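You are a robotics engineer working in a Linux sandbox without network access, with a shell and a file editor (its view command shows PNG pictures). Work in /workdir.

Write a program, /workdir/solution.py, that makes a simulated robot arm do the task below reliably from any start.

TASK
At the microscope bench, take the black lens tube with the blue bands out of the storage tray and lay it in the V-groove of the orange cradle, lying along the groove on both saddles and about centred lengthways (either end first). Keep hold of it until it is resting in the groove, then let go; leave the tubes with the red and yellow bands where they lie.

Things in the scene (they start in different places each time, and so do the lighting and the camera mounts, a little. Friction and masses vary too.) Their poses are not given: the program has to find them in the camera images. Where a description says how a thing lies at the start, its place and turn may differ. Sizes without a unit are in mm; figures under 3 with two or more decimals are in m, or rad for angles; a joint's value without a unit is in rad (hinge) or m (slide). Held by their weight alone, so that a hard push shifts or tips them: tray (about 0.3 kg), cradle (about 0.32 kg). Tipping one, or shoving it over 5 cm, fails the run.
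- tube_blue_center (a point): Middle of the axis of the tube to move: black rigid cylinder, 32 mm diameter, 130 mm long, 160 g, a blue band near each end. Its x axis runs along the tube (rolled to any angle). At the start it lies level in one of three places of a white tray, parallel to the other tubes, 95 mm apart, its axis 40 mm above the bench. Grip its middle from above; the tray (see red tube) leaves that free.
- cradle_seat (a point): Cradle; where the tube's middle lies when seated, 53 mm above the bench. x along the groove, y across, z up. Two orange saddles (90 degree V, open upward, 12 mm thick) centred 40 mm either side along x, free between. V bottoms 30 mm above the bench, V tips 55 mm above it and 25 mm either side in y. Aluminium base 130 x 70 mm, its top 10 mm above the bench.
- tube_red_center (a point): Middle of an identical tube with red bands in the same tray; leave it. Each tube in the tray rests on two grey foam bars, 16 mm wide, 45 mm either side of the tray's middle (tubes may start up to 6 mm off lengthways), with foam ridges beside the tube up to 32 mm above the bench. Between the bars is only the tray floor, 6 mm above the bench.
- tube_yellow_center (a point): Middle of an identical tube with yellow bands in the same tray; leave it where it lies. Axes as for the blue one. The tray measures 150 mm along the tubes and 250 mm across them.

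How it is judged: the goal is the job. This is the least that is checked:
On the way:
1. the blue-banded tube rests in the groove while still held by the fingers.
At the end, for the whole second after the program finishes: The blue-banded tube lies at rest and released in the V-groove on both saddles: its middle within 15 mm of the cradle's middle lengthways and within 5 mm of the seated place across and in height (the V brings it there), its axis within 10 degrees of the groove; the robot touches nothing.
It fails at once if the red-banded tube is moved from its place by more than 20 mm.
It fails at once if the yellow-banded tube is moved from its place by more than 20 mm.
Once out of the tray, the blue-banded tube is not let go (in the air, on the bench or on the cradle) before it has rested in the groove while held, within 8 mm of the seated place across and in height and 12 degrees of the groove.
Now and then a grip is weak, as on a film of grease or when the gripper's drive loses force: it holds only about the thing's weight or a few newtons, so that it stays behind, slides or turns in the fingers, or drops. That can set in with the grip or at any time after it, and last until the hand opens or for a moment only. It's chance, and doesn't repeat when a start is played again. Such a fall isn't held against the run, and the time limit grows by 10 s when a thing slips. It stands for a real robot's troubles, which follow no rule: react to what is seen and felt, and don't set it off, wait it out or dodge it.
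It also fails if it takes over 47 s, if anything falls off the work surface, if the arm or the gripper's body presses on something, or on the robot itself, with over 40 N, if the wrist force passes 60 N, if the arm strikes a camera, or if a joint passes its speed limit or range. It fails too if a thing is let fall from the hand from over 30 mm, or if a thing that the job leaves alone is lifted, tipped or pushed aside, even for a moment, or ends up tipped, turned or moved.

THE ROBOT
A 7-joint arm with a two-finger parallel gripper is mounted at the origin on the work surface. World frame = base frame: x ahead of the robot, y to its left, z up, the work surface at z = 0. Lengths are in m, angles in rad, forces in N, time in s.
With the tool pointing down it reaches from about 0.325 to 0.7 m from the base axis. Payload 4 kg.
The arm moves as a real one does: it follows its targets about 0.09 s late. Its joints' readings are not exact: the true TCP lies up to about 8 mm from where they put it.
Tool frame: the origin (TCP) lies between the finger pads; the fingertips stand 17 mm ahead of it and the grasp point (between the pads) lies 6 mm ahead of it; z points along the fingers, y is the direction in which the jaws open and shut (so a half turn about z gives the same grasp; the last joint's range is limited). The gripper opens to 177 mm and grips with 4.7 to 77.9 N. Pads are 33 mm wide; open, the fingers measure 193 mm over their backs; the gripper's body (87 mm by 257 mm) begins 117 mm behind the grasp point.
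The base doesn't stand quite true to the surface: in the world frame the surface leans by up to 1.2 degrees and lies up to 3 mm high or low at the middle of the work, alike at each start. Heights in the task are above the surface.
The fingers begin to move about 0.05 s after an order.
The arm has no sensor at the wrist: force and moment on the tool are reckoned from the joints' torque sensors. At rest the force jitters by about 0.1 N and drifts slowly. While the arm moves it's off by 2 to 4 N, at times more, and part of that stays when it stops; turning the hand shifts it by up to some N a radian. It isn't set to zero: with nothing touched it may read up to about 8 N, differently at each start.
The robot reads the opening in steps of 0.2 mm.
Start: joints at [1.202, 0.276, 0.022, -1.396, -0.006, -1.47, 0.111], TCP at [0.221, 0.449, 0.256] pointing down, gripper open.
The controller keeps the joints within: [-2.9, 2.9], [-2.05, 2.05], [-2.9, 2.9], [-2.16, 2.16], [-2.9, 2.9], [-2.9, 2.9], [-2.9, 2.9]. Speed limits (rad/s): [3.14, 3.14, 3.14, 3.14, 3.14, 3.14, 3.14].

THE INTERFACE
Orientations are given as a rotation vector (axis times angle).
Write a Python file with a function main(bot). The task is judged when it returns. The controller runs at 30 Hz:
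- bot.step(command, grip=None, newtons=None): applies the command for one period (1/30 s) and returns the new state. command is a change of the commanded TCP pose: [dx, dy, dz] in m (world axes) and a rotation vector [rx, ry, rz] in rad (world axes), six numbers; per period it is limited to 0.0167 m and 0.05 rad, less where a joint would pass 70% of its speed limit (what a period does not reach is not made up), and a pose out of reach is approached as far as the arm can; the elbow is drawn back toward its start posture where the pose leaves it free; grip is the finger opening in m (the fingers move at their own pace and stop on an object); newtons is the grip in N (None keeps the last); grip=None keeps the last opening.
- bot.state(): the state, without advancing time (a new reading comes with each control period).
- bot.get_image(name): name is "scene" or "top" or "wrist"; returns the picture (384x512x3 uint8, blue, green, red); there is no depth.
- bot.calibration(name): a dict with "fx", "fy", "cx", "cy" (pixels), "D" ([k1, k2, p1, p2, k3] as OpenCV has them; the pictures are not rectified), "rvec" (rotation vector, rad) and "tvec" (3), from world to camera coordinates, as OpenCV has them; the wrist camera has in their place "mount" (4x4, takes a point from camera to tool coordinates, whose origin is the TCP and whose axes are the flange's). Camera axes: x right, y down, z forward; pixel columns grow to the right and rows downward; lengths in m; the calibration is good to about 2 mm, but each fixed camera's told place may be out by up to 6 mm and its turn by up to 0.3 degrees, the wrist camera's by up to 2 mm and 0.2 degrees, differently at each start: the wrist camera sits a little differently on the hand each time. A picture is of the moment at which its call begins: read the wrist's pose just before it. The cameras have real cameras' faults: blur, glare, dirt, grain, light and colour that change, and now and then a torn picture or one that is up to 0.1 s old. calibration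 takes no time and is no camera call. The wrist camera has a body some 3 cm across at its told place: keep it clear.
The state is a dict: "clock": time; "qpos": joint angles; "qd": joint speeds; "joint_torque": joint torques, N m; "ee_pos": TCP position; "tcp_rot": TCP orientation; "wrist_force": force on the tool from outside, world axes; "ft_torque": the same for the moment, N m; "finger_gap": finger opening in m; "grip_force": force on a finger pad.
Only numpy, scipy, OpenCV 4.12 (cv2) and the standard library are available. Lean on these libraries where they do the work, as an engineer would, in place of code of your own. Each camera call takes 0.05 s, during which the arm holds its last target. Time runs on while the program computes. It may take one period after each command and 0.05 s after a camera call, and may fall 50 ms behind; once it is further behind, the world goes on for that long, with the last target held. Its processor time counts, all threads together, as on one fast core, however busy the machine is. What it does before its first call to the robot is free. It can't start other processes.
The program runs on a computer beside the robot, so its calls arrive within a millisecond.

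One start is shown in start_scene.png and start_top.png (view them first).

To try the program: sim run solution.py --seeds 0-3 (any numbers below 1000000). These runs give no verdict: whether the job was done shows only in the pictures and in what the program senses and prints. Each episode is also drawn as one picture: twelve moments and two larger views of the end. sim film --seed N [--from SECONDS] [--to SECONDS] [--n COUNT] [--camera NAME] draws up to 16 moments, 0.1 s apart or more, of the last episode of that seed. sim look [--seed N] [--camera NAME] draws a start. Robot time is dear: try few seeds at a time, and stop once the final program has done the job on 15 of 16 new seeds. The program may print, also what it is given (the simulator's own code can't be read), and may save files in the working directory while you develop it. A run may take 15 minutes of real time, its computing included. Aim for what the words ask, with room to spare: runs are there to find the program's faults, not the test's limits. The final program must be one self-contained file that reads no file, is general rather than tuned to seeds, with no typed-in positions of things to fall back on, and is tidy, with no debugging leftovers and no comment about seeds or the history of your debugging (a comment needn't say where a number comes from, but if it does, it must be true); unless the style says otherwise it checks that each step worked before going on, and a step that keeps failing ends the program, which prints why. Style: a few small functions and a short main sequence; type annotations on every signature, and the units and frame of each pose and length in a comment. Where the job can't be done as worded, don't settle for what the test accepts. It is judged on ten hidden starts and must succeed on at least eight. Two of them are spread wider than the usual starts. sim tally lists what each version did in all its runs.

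```bash
cd /workdir; ls -la; sim --help; nproc
```

View /workdir/start_scene.png

View /workdir/start_top.png

```text
total 508
drwxr-xr-x  3 agent agent   4096 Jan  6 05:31 .
drwxr-xr-x 23 root  root    4096 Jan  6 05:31 ..
drwxr-xr-x  2 agent agent   4096 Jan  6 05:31 pics
-rw-r--r--  1 agent agent 244384 Jan  1  1970 start_scene.png
-rw-r--r--  1 agent agent 259138 Jan  1  1970 start_top.png
usage: sim [-h] {run,look,film,tally} ...

positional arguments:
  {run,look,film,tally}

options:
  -h, --help            show this help message and exit
4
```

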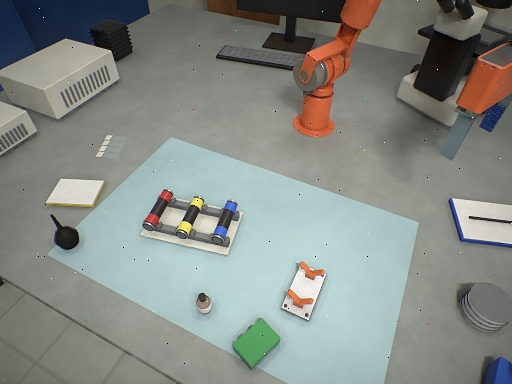

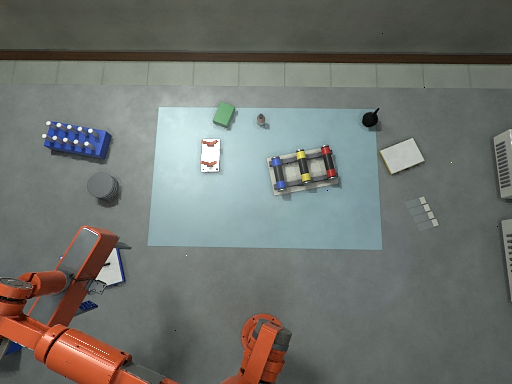

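```bash
cd /workdir; ls pics; for c in run look film tally; do sim $c --help; done; python3 -c "import cv2,scipy,numpy,sys;print(cv2.__version__,scipy.__version__,numpy.__version__,sys.version)"; for s in 1 2 3 4 5 6; do sim look --seed $s --camera top; done; sim look --seed 1 --camera wrist
```

```text
usage: sim run [-h] [--seeds SEEDS] [--film] program

positional arguments:
  program

options:
  -h, --help     show this help message and exit
  --seeds SEEDS
  --film
usage: sim look [-h] [--seed SEED] [--camera CAMERA]

options:
  -h, --help       show this help message and exit
  --seed SEED
  --camera CAMERA
usage: sim film [-h] [--seed SEED] [--from START] [--to STOP] [--n N]
                [--camera CAMERA]

options:
  -h, --help       show this help message and exit
  --seed SEED
  --from START
  --to STOP
  --n N
  --camera CAMERA
usage: sim tally [-h] [program]

positional arguments:
  program

options:
  -h, --help  show this help message and exit
4.12.0 1.16.1 2.3.5 3.13.15 (main, Aug  5 2026, 12:25:43) [GCC 15.3.0]
picture: /workdir/pics/look_1.png
picture: /workdir/pics/look_2.png
picture: /workdir/pics/look_3.png
picture: /workdir/pics/look_4.png
picture: /workdir/pics/look_5.png
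picture: /workdir/pics/look_6.png
picture: /workdir/pics/look_7.png
```

```bash
cd /workdir; python3 -c "
import cv2,numpy as np
im=[cv2.imread(f'pics/look_{i}.png') for i in range(1,8)]
print([i.shape for i in im])
cv2.imwrite('m.png',np.vstack([np.hstack(im[:3]),np.hstack(im[3:6])]))"
```

View /workdir/m.png

View /workdir/pics/look_7.png

```text
[(384, 512, 3), (384, 512, 3), (384, 512, 3), (384, 512, 3), (384, 512, 3), (384, 512, 3), (384, 512, 3)]
```

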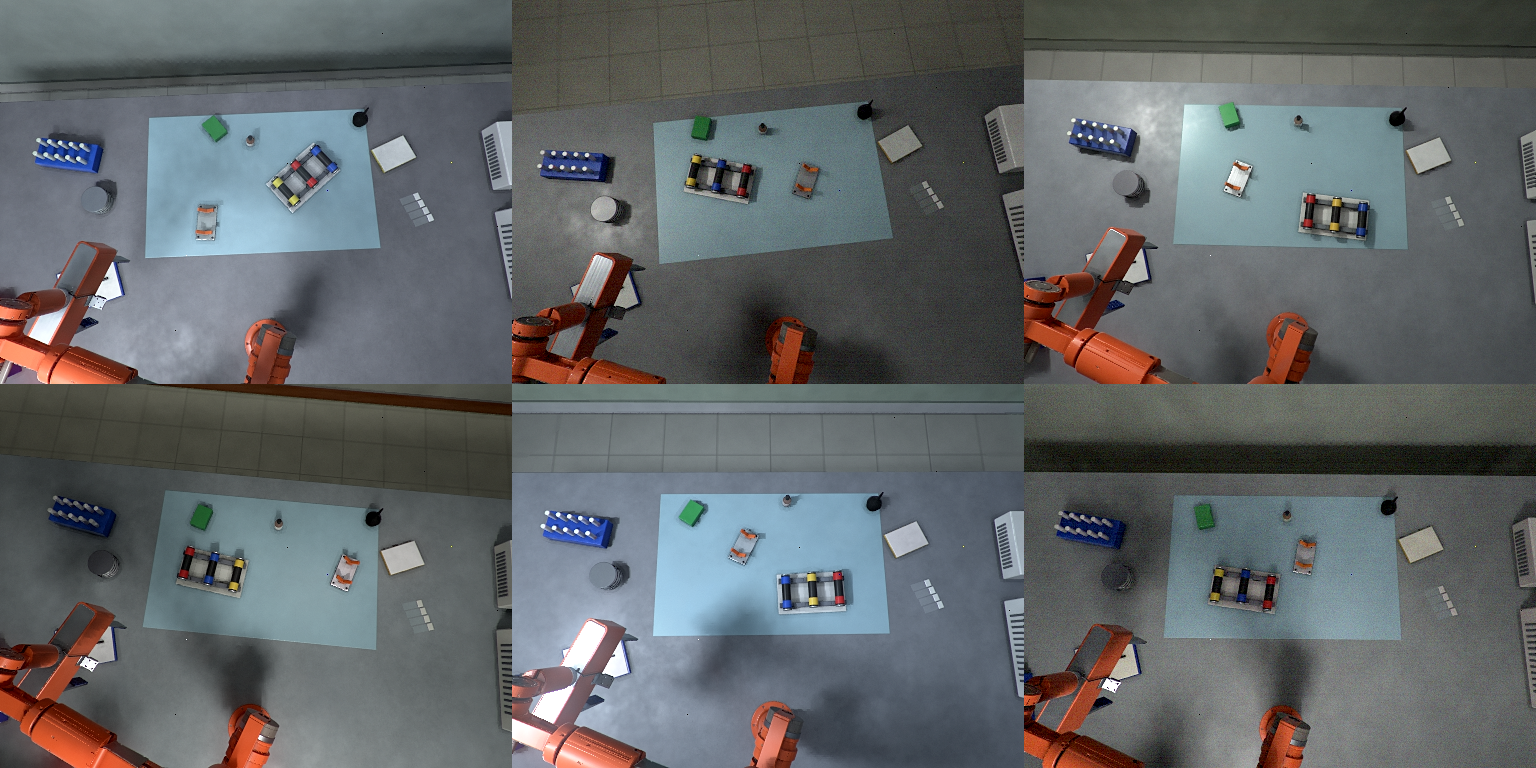

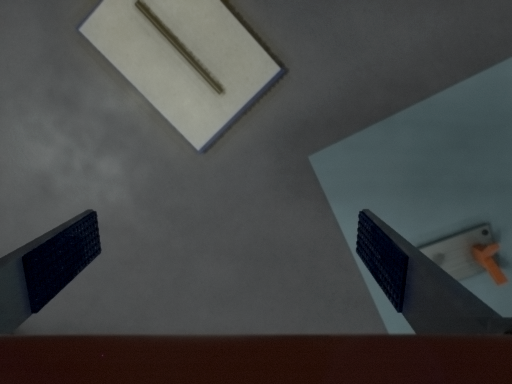

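```bash
cd /workdir; mkdir -p data; cat > probe.py <<'E'
import numpy as np, cv2, pickle, time, os
def main(bot):
    s=bot.state()
    d={'s':s,'cal':{n:bot.calibration(n) for n in ('top','scene','wrist')}}
    d['im']={n:[bot.get_image(n) for _ in range(3)] for n in ('top','scene','wrist')}
    k=len(os.listdir('data'))
    pickle.dump(d,open(f'data/p_{time.time():.3f}.pkl','wb'))
    np.set_printoptions(precision=4,suppress=True)
    print(s); print(d['cal'])
E
sim run probe.py --seeds 0-1; ls data pics
```

```text
seed 0: ran (1.75 s)
  peaks (forces smoothed over 0.04 s; joint_speed as a share of its limit): {'wrist_N': 0.73, 'joint_speed': 0.0}
  printed:
    {'clock': 0.0, 'qpos': array([ 1.2039,  0.2797,  0.0261, -1.4   , -0.004 , -1.47  ,  0.1109]), 'qd': array([ 0.0045,  0.0006, -0.0008, -0.0029,  0.0028,  0.0032,  0.0005]), 'joint_torque': array([  0.3056, -22.8832,  -0.7099,  11.9583,  -0.6707,  -0.5272,
            -0.0996]), 'ee_pos': array([0.2175, 0.4486, 0.2519]), 'tcp_rot': array([ 2.6608,  1.6654, -0.0131]), 'wrist_force': array([ 1.88  ,  1.5878, -2.5303]), 'ft_torque': array([ 0.184 , -0.4134, -0.1236]), 'grip_force': 0.0, 'finger_gap': 0.177406}
    {'top': {'fx': 330.46933333333334, 'fy': 330.46933333333334, 'cx': 255.5, 'cy': 191.5, 'D': array([-0.,  0.,  0.,  0.,  0.]), 'rvec': array([ 2.0926, -2.1494,  0.2   ]), 'tvec': array([0.0248, 0.5223, 1.1271])}, 'scene': {'fx': 345.69066666666663, 'fy': 345.25333333333333, 'cx': 259.22266666666667, 'cy': 191.72933333333333, 'D': array([-0.0562,  0.0644,  0.0006,  0.0008, -0.0208]), 'rvec': array([ 1.3965,  2.23  , -0.8193]), 'tvec': array([ 0.1917, -0.2992,  1.2952])}, 'wrist': {'fx': 343.328, 'fy': 344.26666666666665, 'cx': 255.5, 'cy': 191.5, 'D': array([-0.0516,  0.06  ,  0.    ,  0.    ,  0.    ]), 'mount': array([[ 0.0005, -0.9706, -0.2407,  0.0818],
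           [ 1.    ,  0.0005,  0.0001,  0.0183],
           [ 0.0001, -0.2407,  0.9706, -0.2077],
           [ 0.    ,  0.    ,  0.    ,  1.    ]])}}
seed 1: ran (1.75 s)
  peaks (forces smoothed over 0.04 s; joint_speed as a share of its limit): {'wrist_N': 0.73, 'joint_speed': 0.0}
  printed:
    {'clock': 0.0, 'qpos': array([ 1.2039,  0.2797,  0.0261, -1.4001, -0.004 , -1.47  ,  0.1109]), 'qd': array([ 0.005 ,  0.0017,  0.0051, -0.0003,  0.0032,  0.0009,  0.0013]), 'joint_torque': array([  0.34  , -21.1591,  -0.3556,  12.6764,  -0.995 ,   0.6523,
            -0.1271]), 'ee_pos': array([0.2175, 0.4486, 0.2519]), 'tcp_rot': array([ 2.6608,  1.6654, -0.0131]), 'wrist_force': array([-0.3232, -2.9579, -0.6914]), 'ft_torque': array([-0.1141,  0.0393, -0.1459]), 'grip_force': 0.0, 'finger_gap': 0.177406}
    {'top': {'fx': 330.46933333333334, 'fy': 330.46933333333334, 'cx': 255.5, 'cy': 191.5, 'D': array([-0.,  0.,  0.,  0.,  0.]), 'rvec': array([ 2.0693, -2.1584,  0.2021]), 'tvec': array([0.0477, 0.5175, 1.147 ])}, 'scene': {'fx': 345.69066666666663, 'fy': 345.25333333333333, 'cx': 259.22266666666667, 'cy': 191.72933333333333, 'D': array([-0.0562,  0.0644,  0.0006,  0.0008, -0.0208]), 'rvec': array([ 1.4397,  2.1772, -0.8172]), 'tvec': array([ 0.1609, -0.3095,  1.2716])}, 'wrist': {'fx': 343.328, 'fy': 344.26666666666665, 'cx': 255.5, 'cy': 191.5, 'D': array([-0.0516,  0.06  ,  0.    ,  0.    ,  0.    ]), 'mount': array([[ 0.0005, -0.9706, -0.2407,  0.0818],
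           [ 1.    ,  0.0005,  0.0001,  0.0183],
           [ 0.0001, -0.2407,  0.9706, -0.2077],
           [ 0.    ,  0.    ,  0.    ,  1.    ]])}}
2 run
data:
p_1799213521.684.pkl
p_1799213522.695.pkl

pics:
look_1.png
look_2.png
look_3.png
look_4.png
look_5.png
look_6.png
look_7.png
```

```bash
cd /workdir; cat > v.py <<'E'
import pickle,glob,cv2,numpy as np
rows=[]
for f in sorted(glob.glob('data/p_*')):
    d=pickle.load(open(f,'rb'))
    rows.append(np.hstack([cv2.resize(d['im']['top'][0][100:260,140:390],None,fx=3.5,fy=3.5,interpolation=cv2.INTER_CUBIC),cv2.resize(d['im']['scene'][0][170:330,110:360],None,fx=3.5,fy=3.5,interpolation=cv2.INTER_CUBIC)]))
    for n in('top','scene'):
        c=d['cal'][n];R=cv2.Rodrigues(c['rvec'])[0];print(n,-R.T@c['tvec'])
cv2.imwrite('m.png',np.vstack(rows))
E
python3 v.py
```

View /workdir/m.png

```text
top [0.28362029 0.02238475 1.22668393]
scene [1.05836028 0.25921309 0.74249604]
top [0.30088671 0.01185908 1.20540439]
scene [1.05600162 0.2805418  0.78094709]
```

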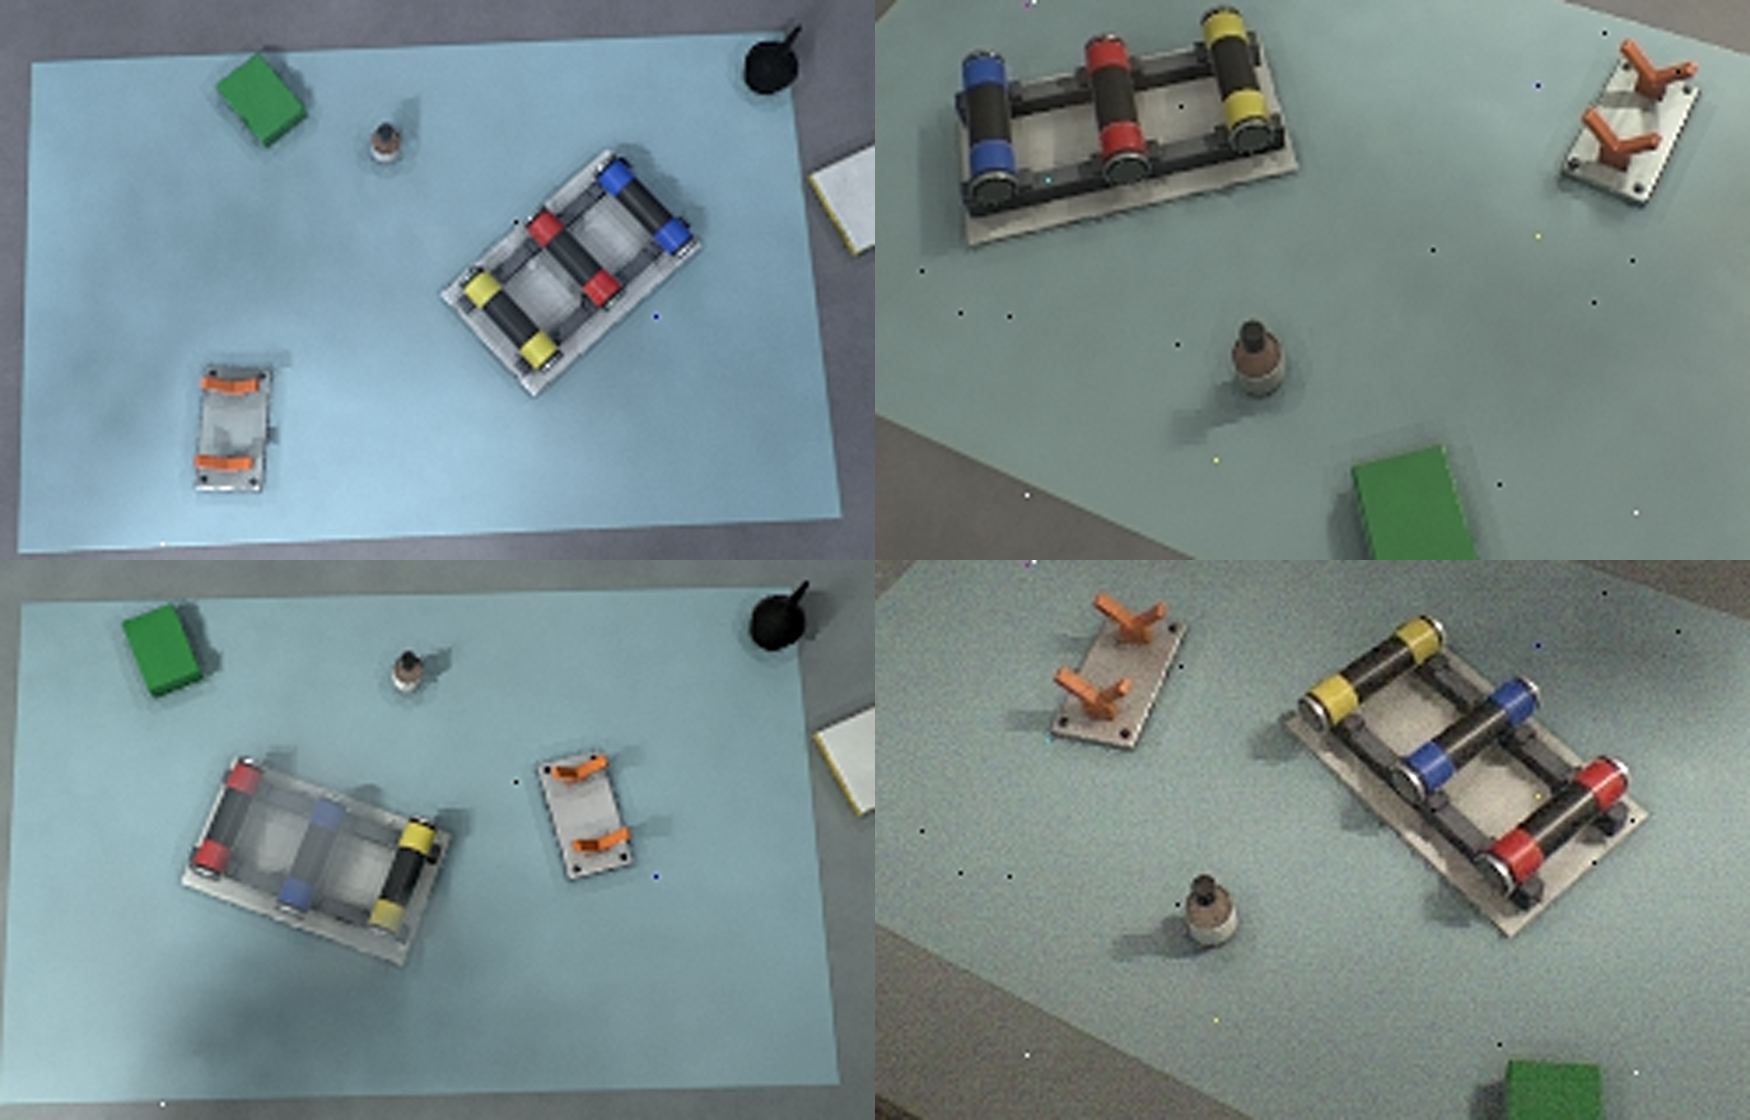

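```bash
cd /workdir; cat > coarse.py <<'E'
import numpy as np, cv2
from scipy.spatial.transform import Rotation as Rot
def logc(im):
    f=np.log(cv2.medianBlur(im,3).astype(np.float32)+12)
    return f
def blue(im):
    f=logc(im); return f[...,0]-f[...,1]
def orange(im):
    f=logc(im); f-=np.median(f[::4,::4].reshape(-1,3),0)
    rg=f[...,2]-f[...,1]; gb=f[...,1]-f[...,0]
    return np.clip(np.minimum(rg,2*gb),0,None)
RES=0.004
X=np.arange(0.2,0.8,RES);Y=np.arange(-0.5,0.5,RES)
def ortho(ev,c,z):
    P=np.stack(np.meshgrid(X,Y,[z],indexing='ij'),-1).reshape(-1,3)
    K=np.array([[c['fx'],0,c['cx']],[0,c['fy'],c['cy']],[0,0,1]])
    uv=cv2.projectPoints(P,c['rvec'],c['tvec'],K,c['D'])[0].reshape(len(X),len(Y),2).astype(np.float32)
    return cv2.remap(ev,uv,None,cv2.INTER_LINEAR,borderMode=cv2.BORDER_REPLICATE)
def search(m,half,lx,ly):
    g=np.arange(-22,23)*RES; gx,gy=np.meshgrid(g,g,indexing='ij'); best=[]
    for a in np.radians(np.arange(-90,90,5)):
        u=gx*np.cos(a)+gy*np.sin(a); v=-gx*np.sin(a)+gy*np.cos(a); r=[]
        for s in(-1,1):
            i=(abs(u-s*half)<lx)&(abs(v)<ly); o=(abs(u-s*half)<lx+.025)&(abs(v)<ly+.02)&~i
            r.append(cv2.filter2D(m,-1,(i/i.sum()-o/o.sum()).astype(np.float32)))
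        r=np.minimum(*r); k=np.unravel_index(r.argmax(),r.shape); best.append((r[k],X[k[0]],Y[k[1]],a))
    return max(best)
def coarse(ims,cal):
    b=sum(ortho(blue(ims[n]),cal[n],.045) for n in('top','scene'))/2
    o=sum(ortho(orange(ims[n]),cal[n],.04) for n in('top','scene'))/2
    return search(b,.045,.013,.016),search(o,.04,.008,.028),b,o
E
cat > v.py <<'E'
import pickle,glob,time
from coarse import *
rows=[]
for f in sorted(glob.glob('data/p_*')):
    d=pickle.load(open(f,'rb'));t=time.time()
    a,c,b,o=coarse({n:v[0] for n,v in d['im'].items()},d['cal']);print(np.round(a,3),np.round(c,3),time.time()-t)
    rows.append(np.hstack([b,o]))
cv2.imwrite('m.png',cv2.resize(np.clip(np.vstack(rows)*300+30,0,255).astype(np.uint8),None,fx=3,fy=3))
E
python3 v.py
```

View /workdir/m.png

```text
[ 0.364  0.636 -0.236  0.698] [0.265 0.424 0.208 0.   ] 0.4222414493560791
[ 0.214  0.54   0.108 -0.349] [ 0.278  0.6   -0.184  0.262] 0.4288814067840576
```

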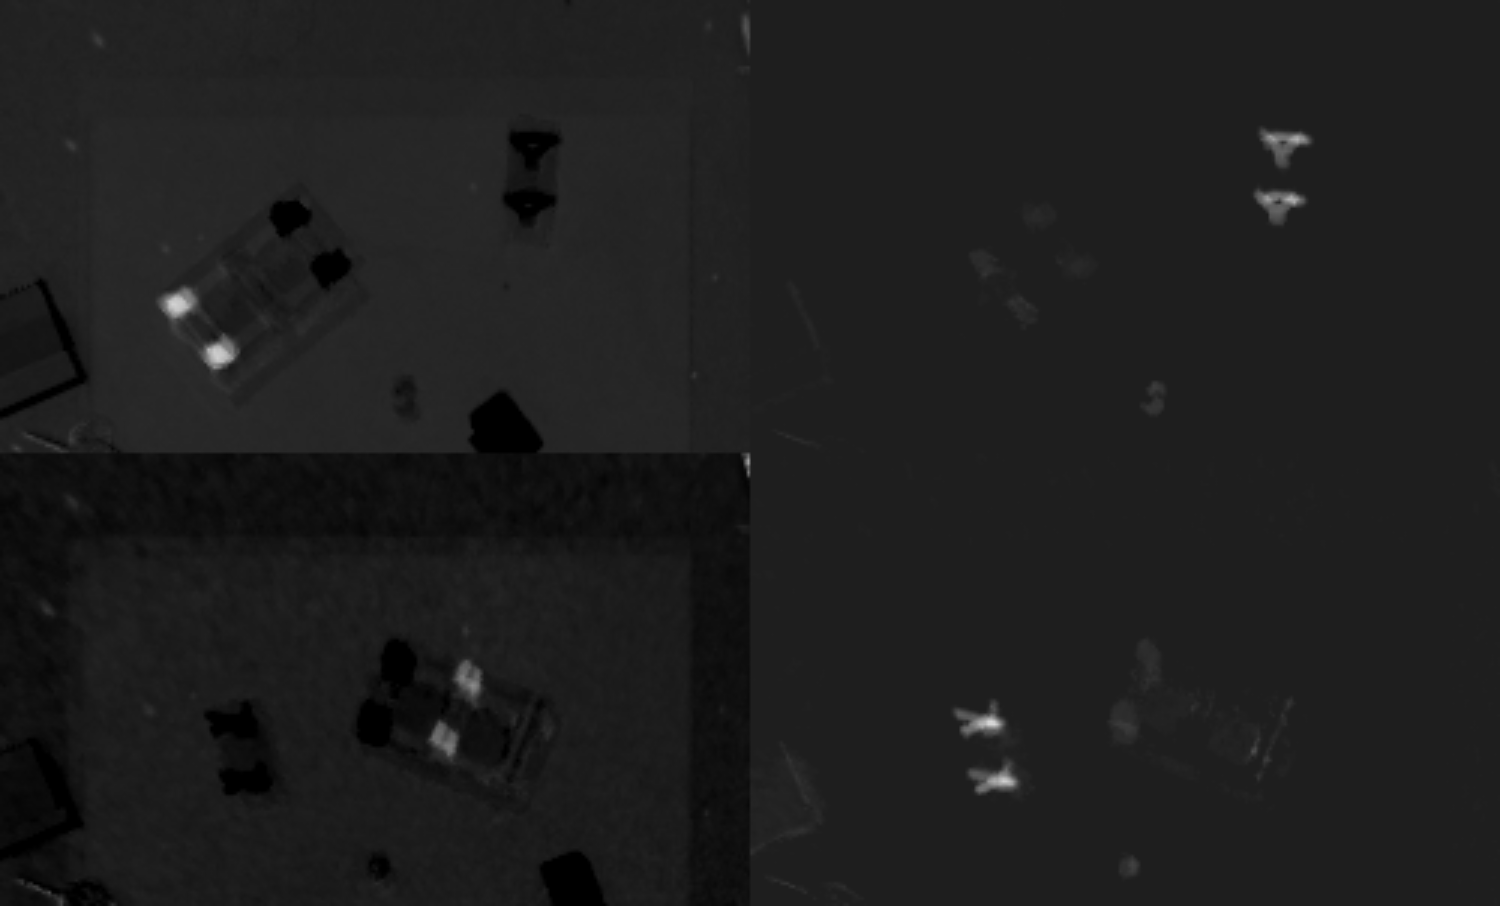

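```bash
cd /workdir; cp coarse.py probe.py; cat >> probe.py <<'E'
import pickle,time
def down(yaw): return Rot.from_euler('z',yaw)*Rot.from_euler('x',np.pi)
def main(bot):
    cal={n:bot.calibration(n) for n in ('top','scene','wrist')}
    ims={n:bot.get_image(n) for n in('top','scene')}
    t,c,_,_=coarse(ims,cal); print(np.round(t,3),np.round(c,3))
    s=bot.state(); P=[s['ee_pos'].copy(),Rot.from_rotvec(s['tcp_rot'])]; log=[]; views=[]
    def move(p,R,grip=None,v=.3):
        p=np.array(p); p0,R0=P; dr=(R*R0.inv()).as_rotvec()
        n=int(30*max(1.6*np.linalg.norm(p-p0)/v,1.6*np.linalg.norm(dr)/1.2,.4)); u=(1-np.cos(np.linspace(0,np.pi,n+1)))/2
        for d in np.diff(u): log.append(bot.step(np.r_[(p-p0)*d,dr*d],grip=grip))
        for _ in range(10): log.append(bot.step(np.zeros(6)))
        P[:]=p,R; s=bot.state(); print(round(s['clock'],2),np.round(s['ee_pos']-p,4),np.round((Rot.from_rotvec(s['tcp_rot'])*R.inv()).as_rotvec(),4),np.round(s['qpos'],2),np.round(s['wrist_force'],1))
    def snap(tag): views.append((tag,bot.state(),bot.get_image('wrist')))
    for tag,o in(('c',c),('t',t)):
        ax=np.array([np.cos(o[3]),np.sin(o[3]),0]); p=np.array([o[1],o[2],0])
        move(p+[0,0,.16],down(o[3]),grip=.1);snap(tag)
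        move(p+[0,0,.10]-.05*ax,down(o[3]));snap(tag)
        move(p+[0,0,.10],down(o[3]));snap(tag)
        if tag=='c': move(p+[0,0,.16],down(o[3]))
    pickle.dump(dict(cal=cal,ims=ims,views=views,log=log,t=t,c=c),open(f'data/q_{t[1]:.3f}_{t[2]:.3f}.pkl','wb'))
E
sim run probe.py --seeds 0-2; python3 -c "
import pickle,glob,cv2,numpy as np
r=[]
for f in sorted(glob.glob('data/q_*')):
    d=pickle.load(open(f,'rb'));v=[x[2] for x in d['views']];r.append(np.hstack([v[0],v[2],v[3],v[5]]))
cv2.imwrite('m.png',np.vstack(r))"
```

View /workdir/m.png

```text
seed 0: ran (11.79 s, 0.23 s of it while the program computed)
  peaks (forces smoothed over 0.04 s; joint_speed as a share of its limit): {'wrist_N': 3.03, 'joint_speed': 0.36}
  printed:
    [ 0.199  0.54   0.108 -0.349] [ 0.281  0.6   -0.184  0.262]
    4.62 [0.0045 0.0001 0.0024] [ 0.0003 -0.0071 -0.0047] [-0.15  0.64 -0.12 -1.11  0.07 -1.39 -0.52] [ 3.6  0.4 -4.3]
    5.41 [ 0.0039 -0.      0.004 ] [ 0.0002 -0.0094 -0.0054] [-0.19  0.58 -0.11 -1.38  0.07 -1.19 -0.56] [ 2.6 -0.4 -3. ]
    6.19 [0.0032 0.0011 0.0046] [ 0.     -0.0085 -0.0041] [-0.19  0.65 -0.04 -1.24  0.03 -1.25 -0.49] [ 4.6  0.4 -5.2]
    6.97 [ 0.0038 -0.0001  0.0028] [ 0.0003 -0.0079 -0.0055] [-0.22  0.61  0.   -1.14 -0.   -1.38 -0.47] [ 2.5  2.1 -4.1]
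    8.88 [0.0034 0.0006 0.004 ] [-0.0053 -0.0074 -0.0062] [ 0.32  0.44 -0.04 -1.41  0.01 -1.28  0.64] [ 4.3 -1.9 -4.1]
    9.66 [ 0.0041 -0.0004  0.0041] [-0.0058 -0.0084 -0.0053] [ 0.39  0.41 -0.05 -1.64  0.01 -1.09  0.7 ] [ 4.3 -2.5 -4.8]
    10.44 [0.0022 0.0017 0.0041] [-0.0043 -0.0058 -0.0025] [ 0.31  0.48 -0.02 -1.51  0.   -1.14  0.64] [ 4.6 -1.2 -3.2]
seed 1: ran (10.82 s, 0.46 s of it while the program computed)
  peaks (forces smoothed over 0.04 s; joint_speed as a share of its limit): {'wrist_N': 3.06, 'joint_speed': 0.31}
  printed:
    [ 0.369  0.636 -0.236  0.698] [0.267 0.424 0.208 0.   ]
    2.62 [0.0028 0.0019 0.0026] [-0.0027 -0.0064 -0.0035] [ 0.76  0.32 -0.24 -1.62  0.08 -1.21  0.51] [-3.8 -0.  -2.7]
    3.41 [0.004  0.0007 0.0041] [-0.0018 -0.0097 -0.0051] [ 0.8   0.28 -0.21 -1.84  0.06 -1.02  0.58] [-2.6 -1.4 -1. ]
    4.19 [0.0022 0.0005 0.0037] [-0.0018 -0.0064 -0.0042] [ 0.69  0.36 -0.16 -1.73  0.06 -1.06  0.52] [-2.7 -1.8 -1.4]
    4.97 [0.0036 0.0002 0.0033] [-0.0028 -0.0079 -0.0052] [ 0.67  0.29 -0.13 -1.64  0.03 -1.21  0.54] [-2.9 -2.  -1. ]
    7.91 [0.0037 0.0002 0.0041] [ 0.0038 -0.0086 -0.0035] [-0.32  0.72  0.09 -0.93 -0.06 -1.48 -0.94] [-0.9 -2.3 -0.4]
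    8.69 [0.0044 0.0011 0.0033] [ 0.0044 -0.0075 -0.0042] [-0.38  0.7   0.07 -1.14 -0.04 -1.3  -1.01] [-2.1 -2.2 -1.1]
    9.47 [ 0.0029 -0.0003  0.0043] [ 0.0037 -0.0074 -0.0064] [-0.33  0.75  0.1  -1.05 -0.06 -1.34 -0.93] [-0.9 -2.  -0.4]
seed 2: ran (11.63 s, 0.27 s of it while the program computed)
  peaks (forces smoothed over 0.04 s; joint_speed as a share of its limit): {'wrist_N': 3.08, 'joint_speed': 0.3}
  printed:
    [ 0.442  0.604  0.188 -0.349] [ 0.309  0.564 -0.132 -0.524]
    4.33 [0.0044 0.0004 0.003 ] [-0.0064 -0.0044 -0.0045] [ 0.    0.55 -0.22 -1.27  0.12 -1.33  0.31] [-0.2 -1.2 -1.3]
    5.12 [0.0041 0.0008 0.004 ] [-0.0065 -0.0068 -0.0037] [ 0.04  0.49 -0.19 -1.54  0.09 -1.12  0.35] [-0.4 -1.2 -3. ]
    5.9 [ 0.0027 -0.      0.0041] [-0.0059 -0.0052 -0.0057] [-0.06  0.56 -0.12 -1.4   0.06 -1.18  0.35] [-2.7 -0.9 -1.2]
    6.68 [0.0041 0.0004 0.0032] [-0.0062 -0.0058 -0.0046] [-0.09  0.51 -0.07 -1.31  0.03 -1.32  0.37] [-2.7 -1.1 -4.2]
    8.72 [ 0.0037 -0.0004  0.0038] [-0.0055 -0.0076 -0.0061] [ 0.33  0.6   0.1  -1.14 -0.07 -1.39  0.78] [-0.6 -1.8 -3.8]
    9.5 [ 0.0042 -0.0002  0.0034] [-0.006  -0.0071 -0.0053] [ 0.4   0.56  0.07 -1.38 -0.05 -1.19  0.83] [-1.8 -2.  -3.5]
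    10.28 [0.0028 0.0007 0.0044] [-0.004  -0.0071 -0.0049] [ 0.34  0.64  0.09 -1.24 -0.06 -1.26  0.78] [-1.2 -1.9 -4.3]
seed 0 drawn, picture: /workdir/pics/film_5_0.png
seed 1 drawn, picture: /workdir/pics/film_5_1.png
seed 2 drawn, picture: /workdir/pics/film_5_2.png
3 run
```

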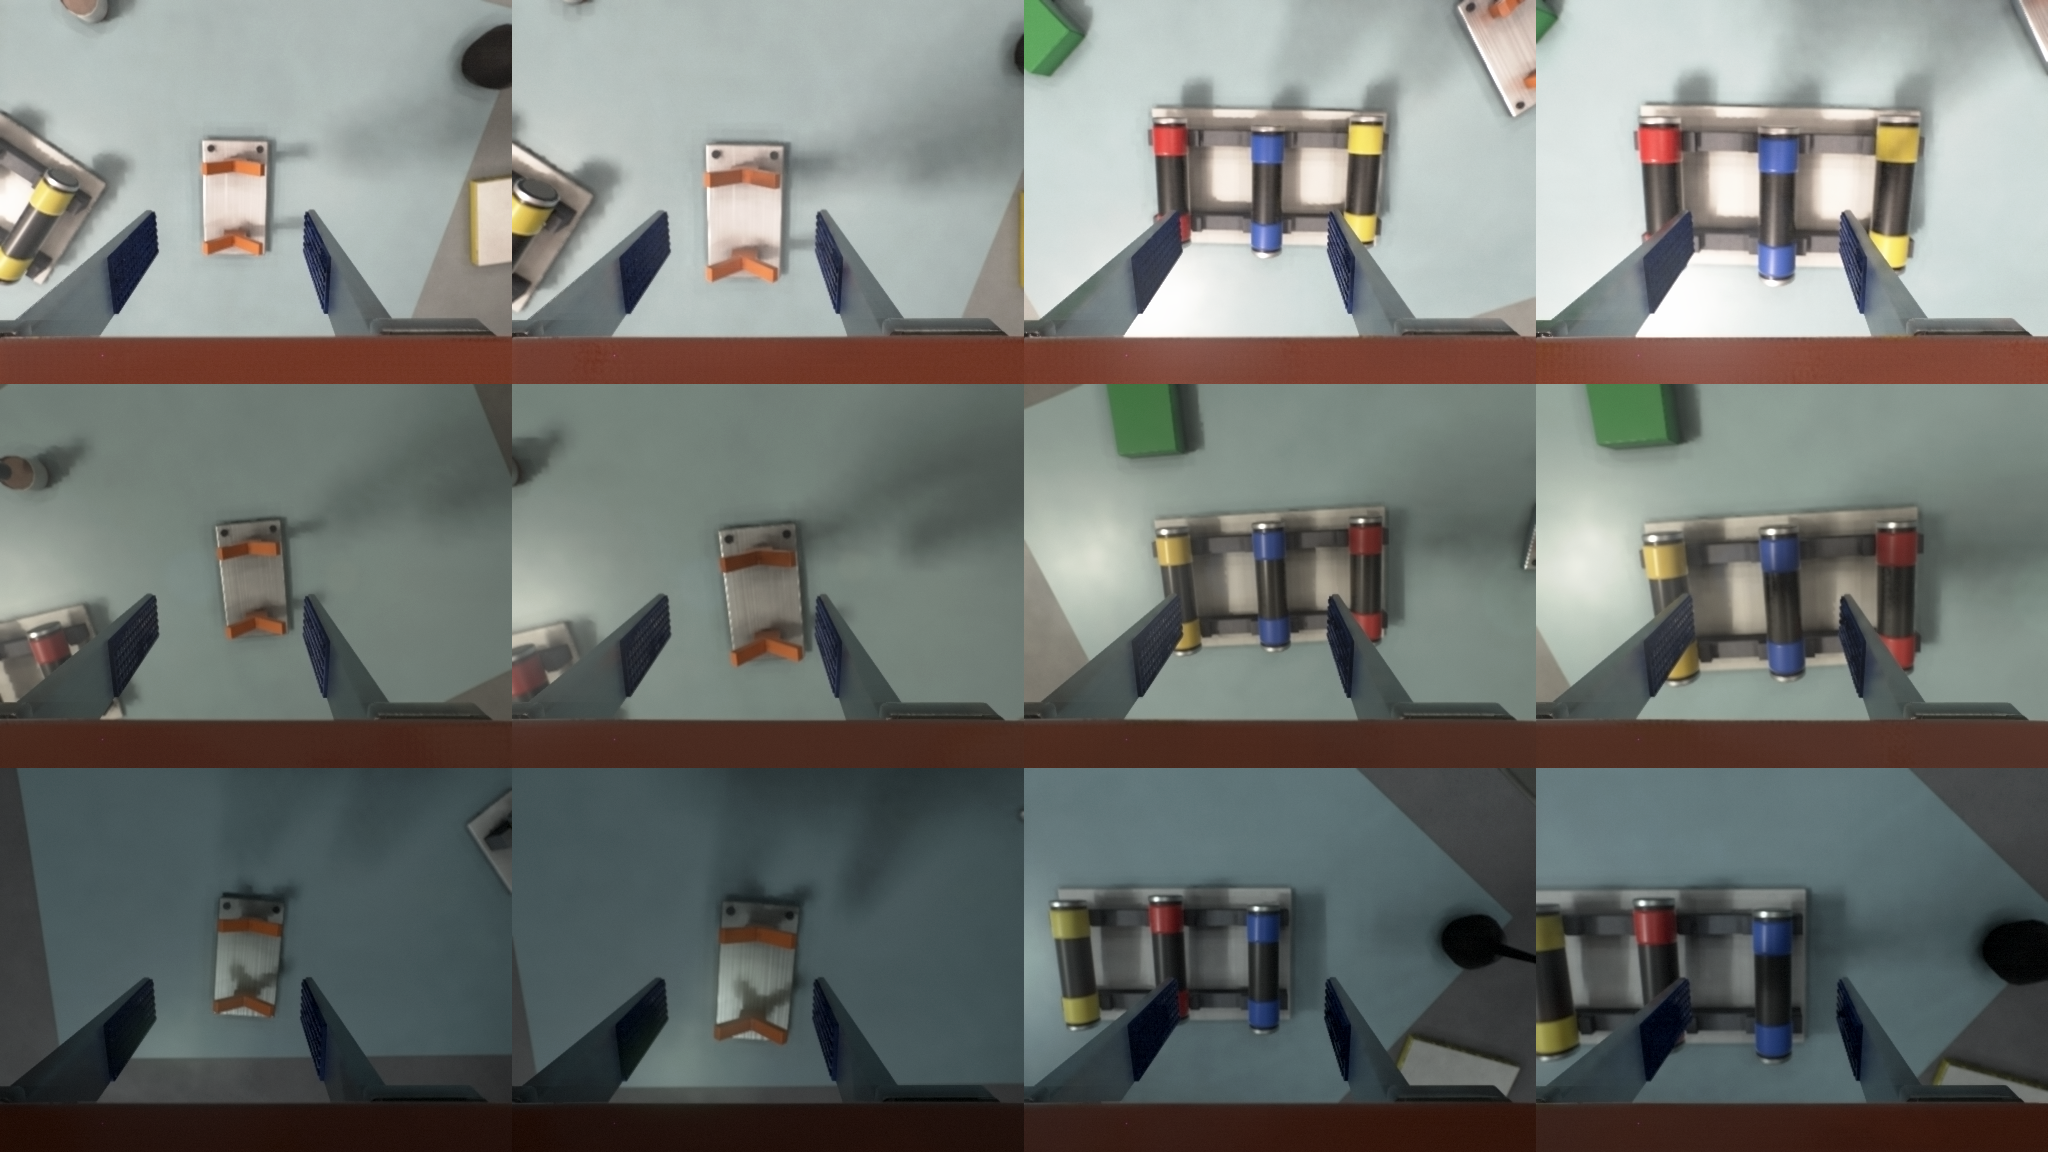

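```bash
cd /workdir; python3 -c "
import pickle,glob,cv2,numpy as np
r=[]
for f in sorted(glob.glob('data/q_*')):
    d=pickle.load(open(f,'rb'));v=[x[2] for x in d['views']]
    r.append(np.vstack([np.hstack([cv2.resize(v[k][a:a+180,195:300],None,fx=3,fy=3,interpolation=cv2.INTER_CUBIC) for k,a in ks]) for ks in [[(1,70),(2,125)],[(4,60),(5,125)]]]))
cv2.imwrite('m.png',np.hstack(r))
d=pickle.load(open(sorted(glob.glob('data/p_*'))[0],'rb'))
cv2.imwrite('m2.png',cv2.resize(d['im']['scene'][0][175:235,300:360],None,fx=12,fy=12,interpolation=cv2.INTER_CUBIC))
"
```

View /workdir/m.png

View /workdir/pics/film_5_0.png

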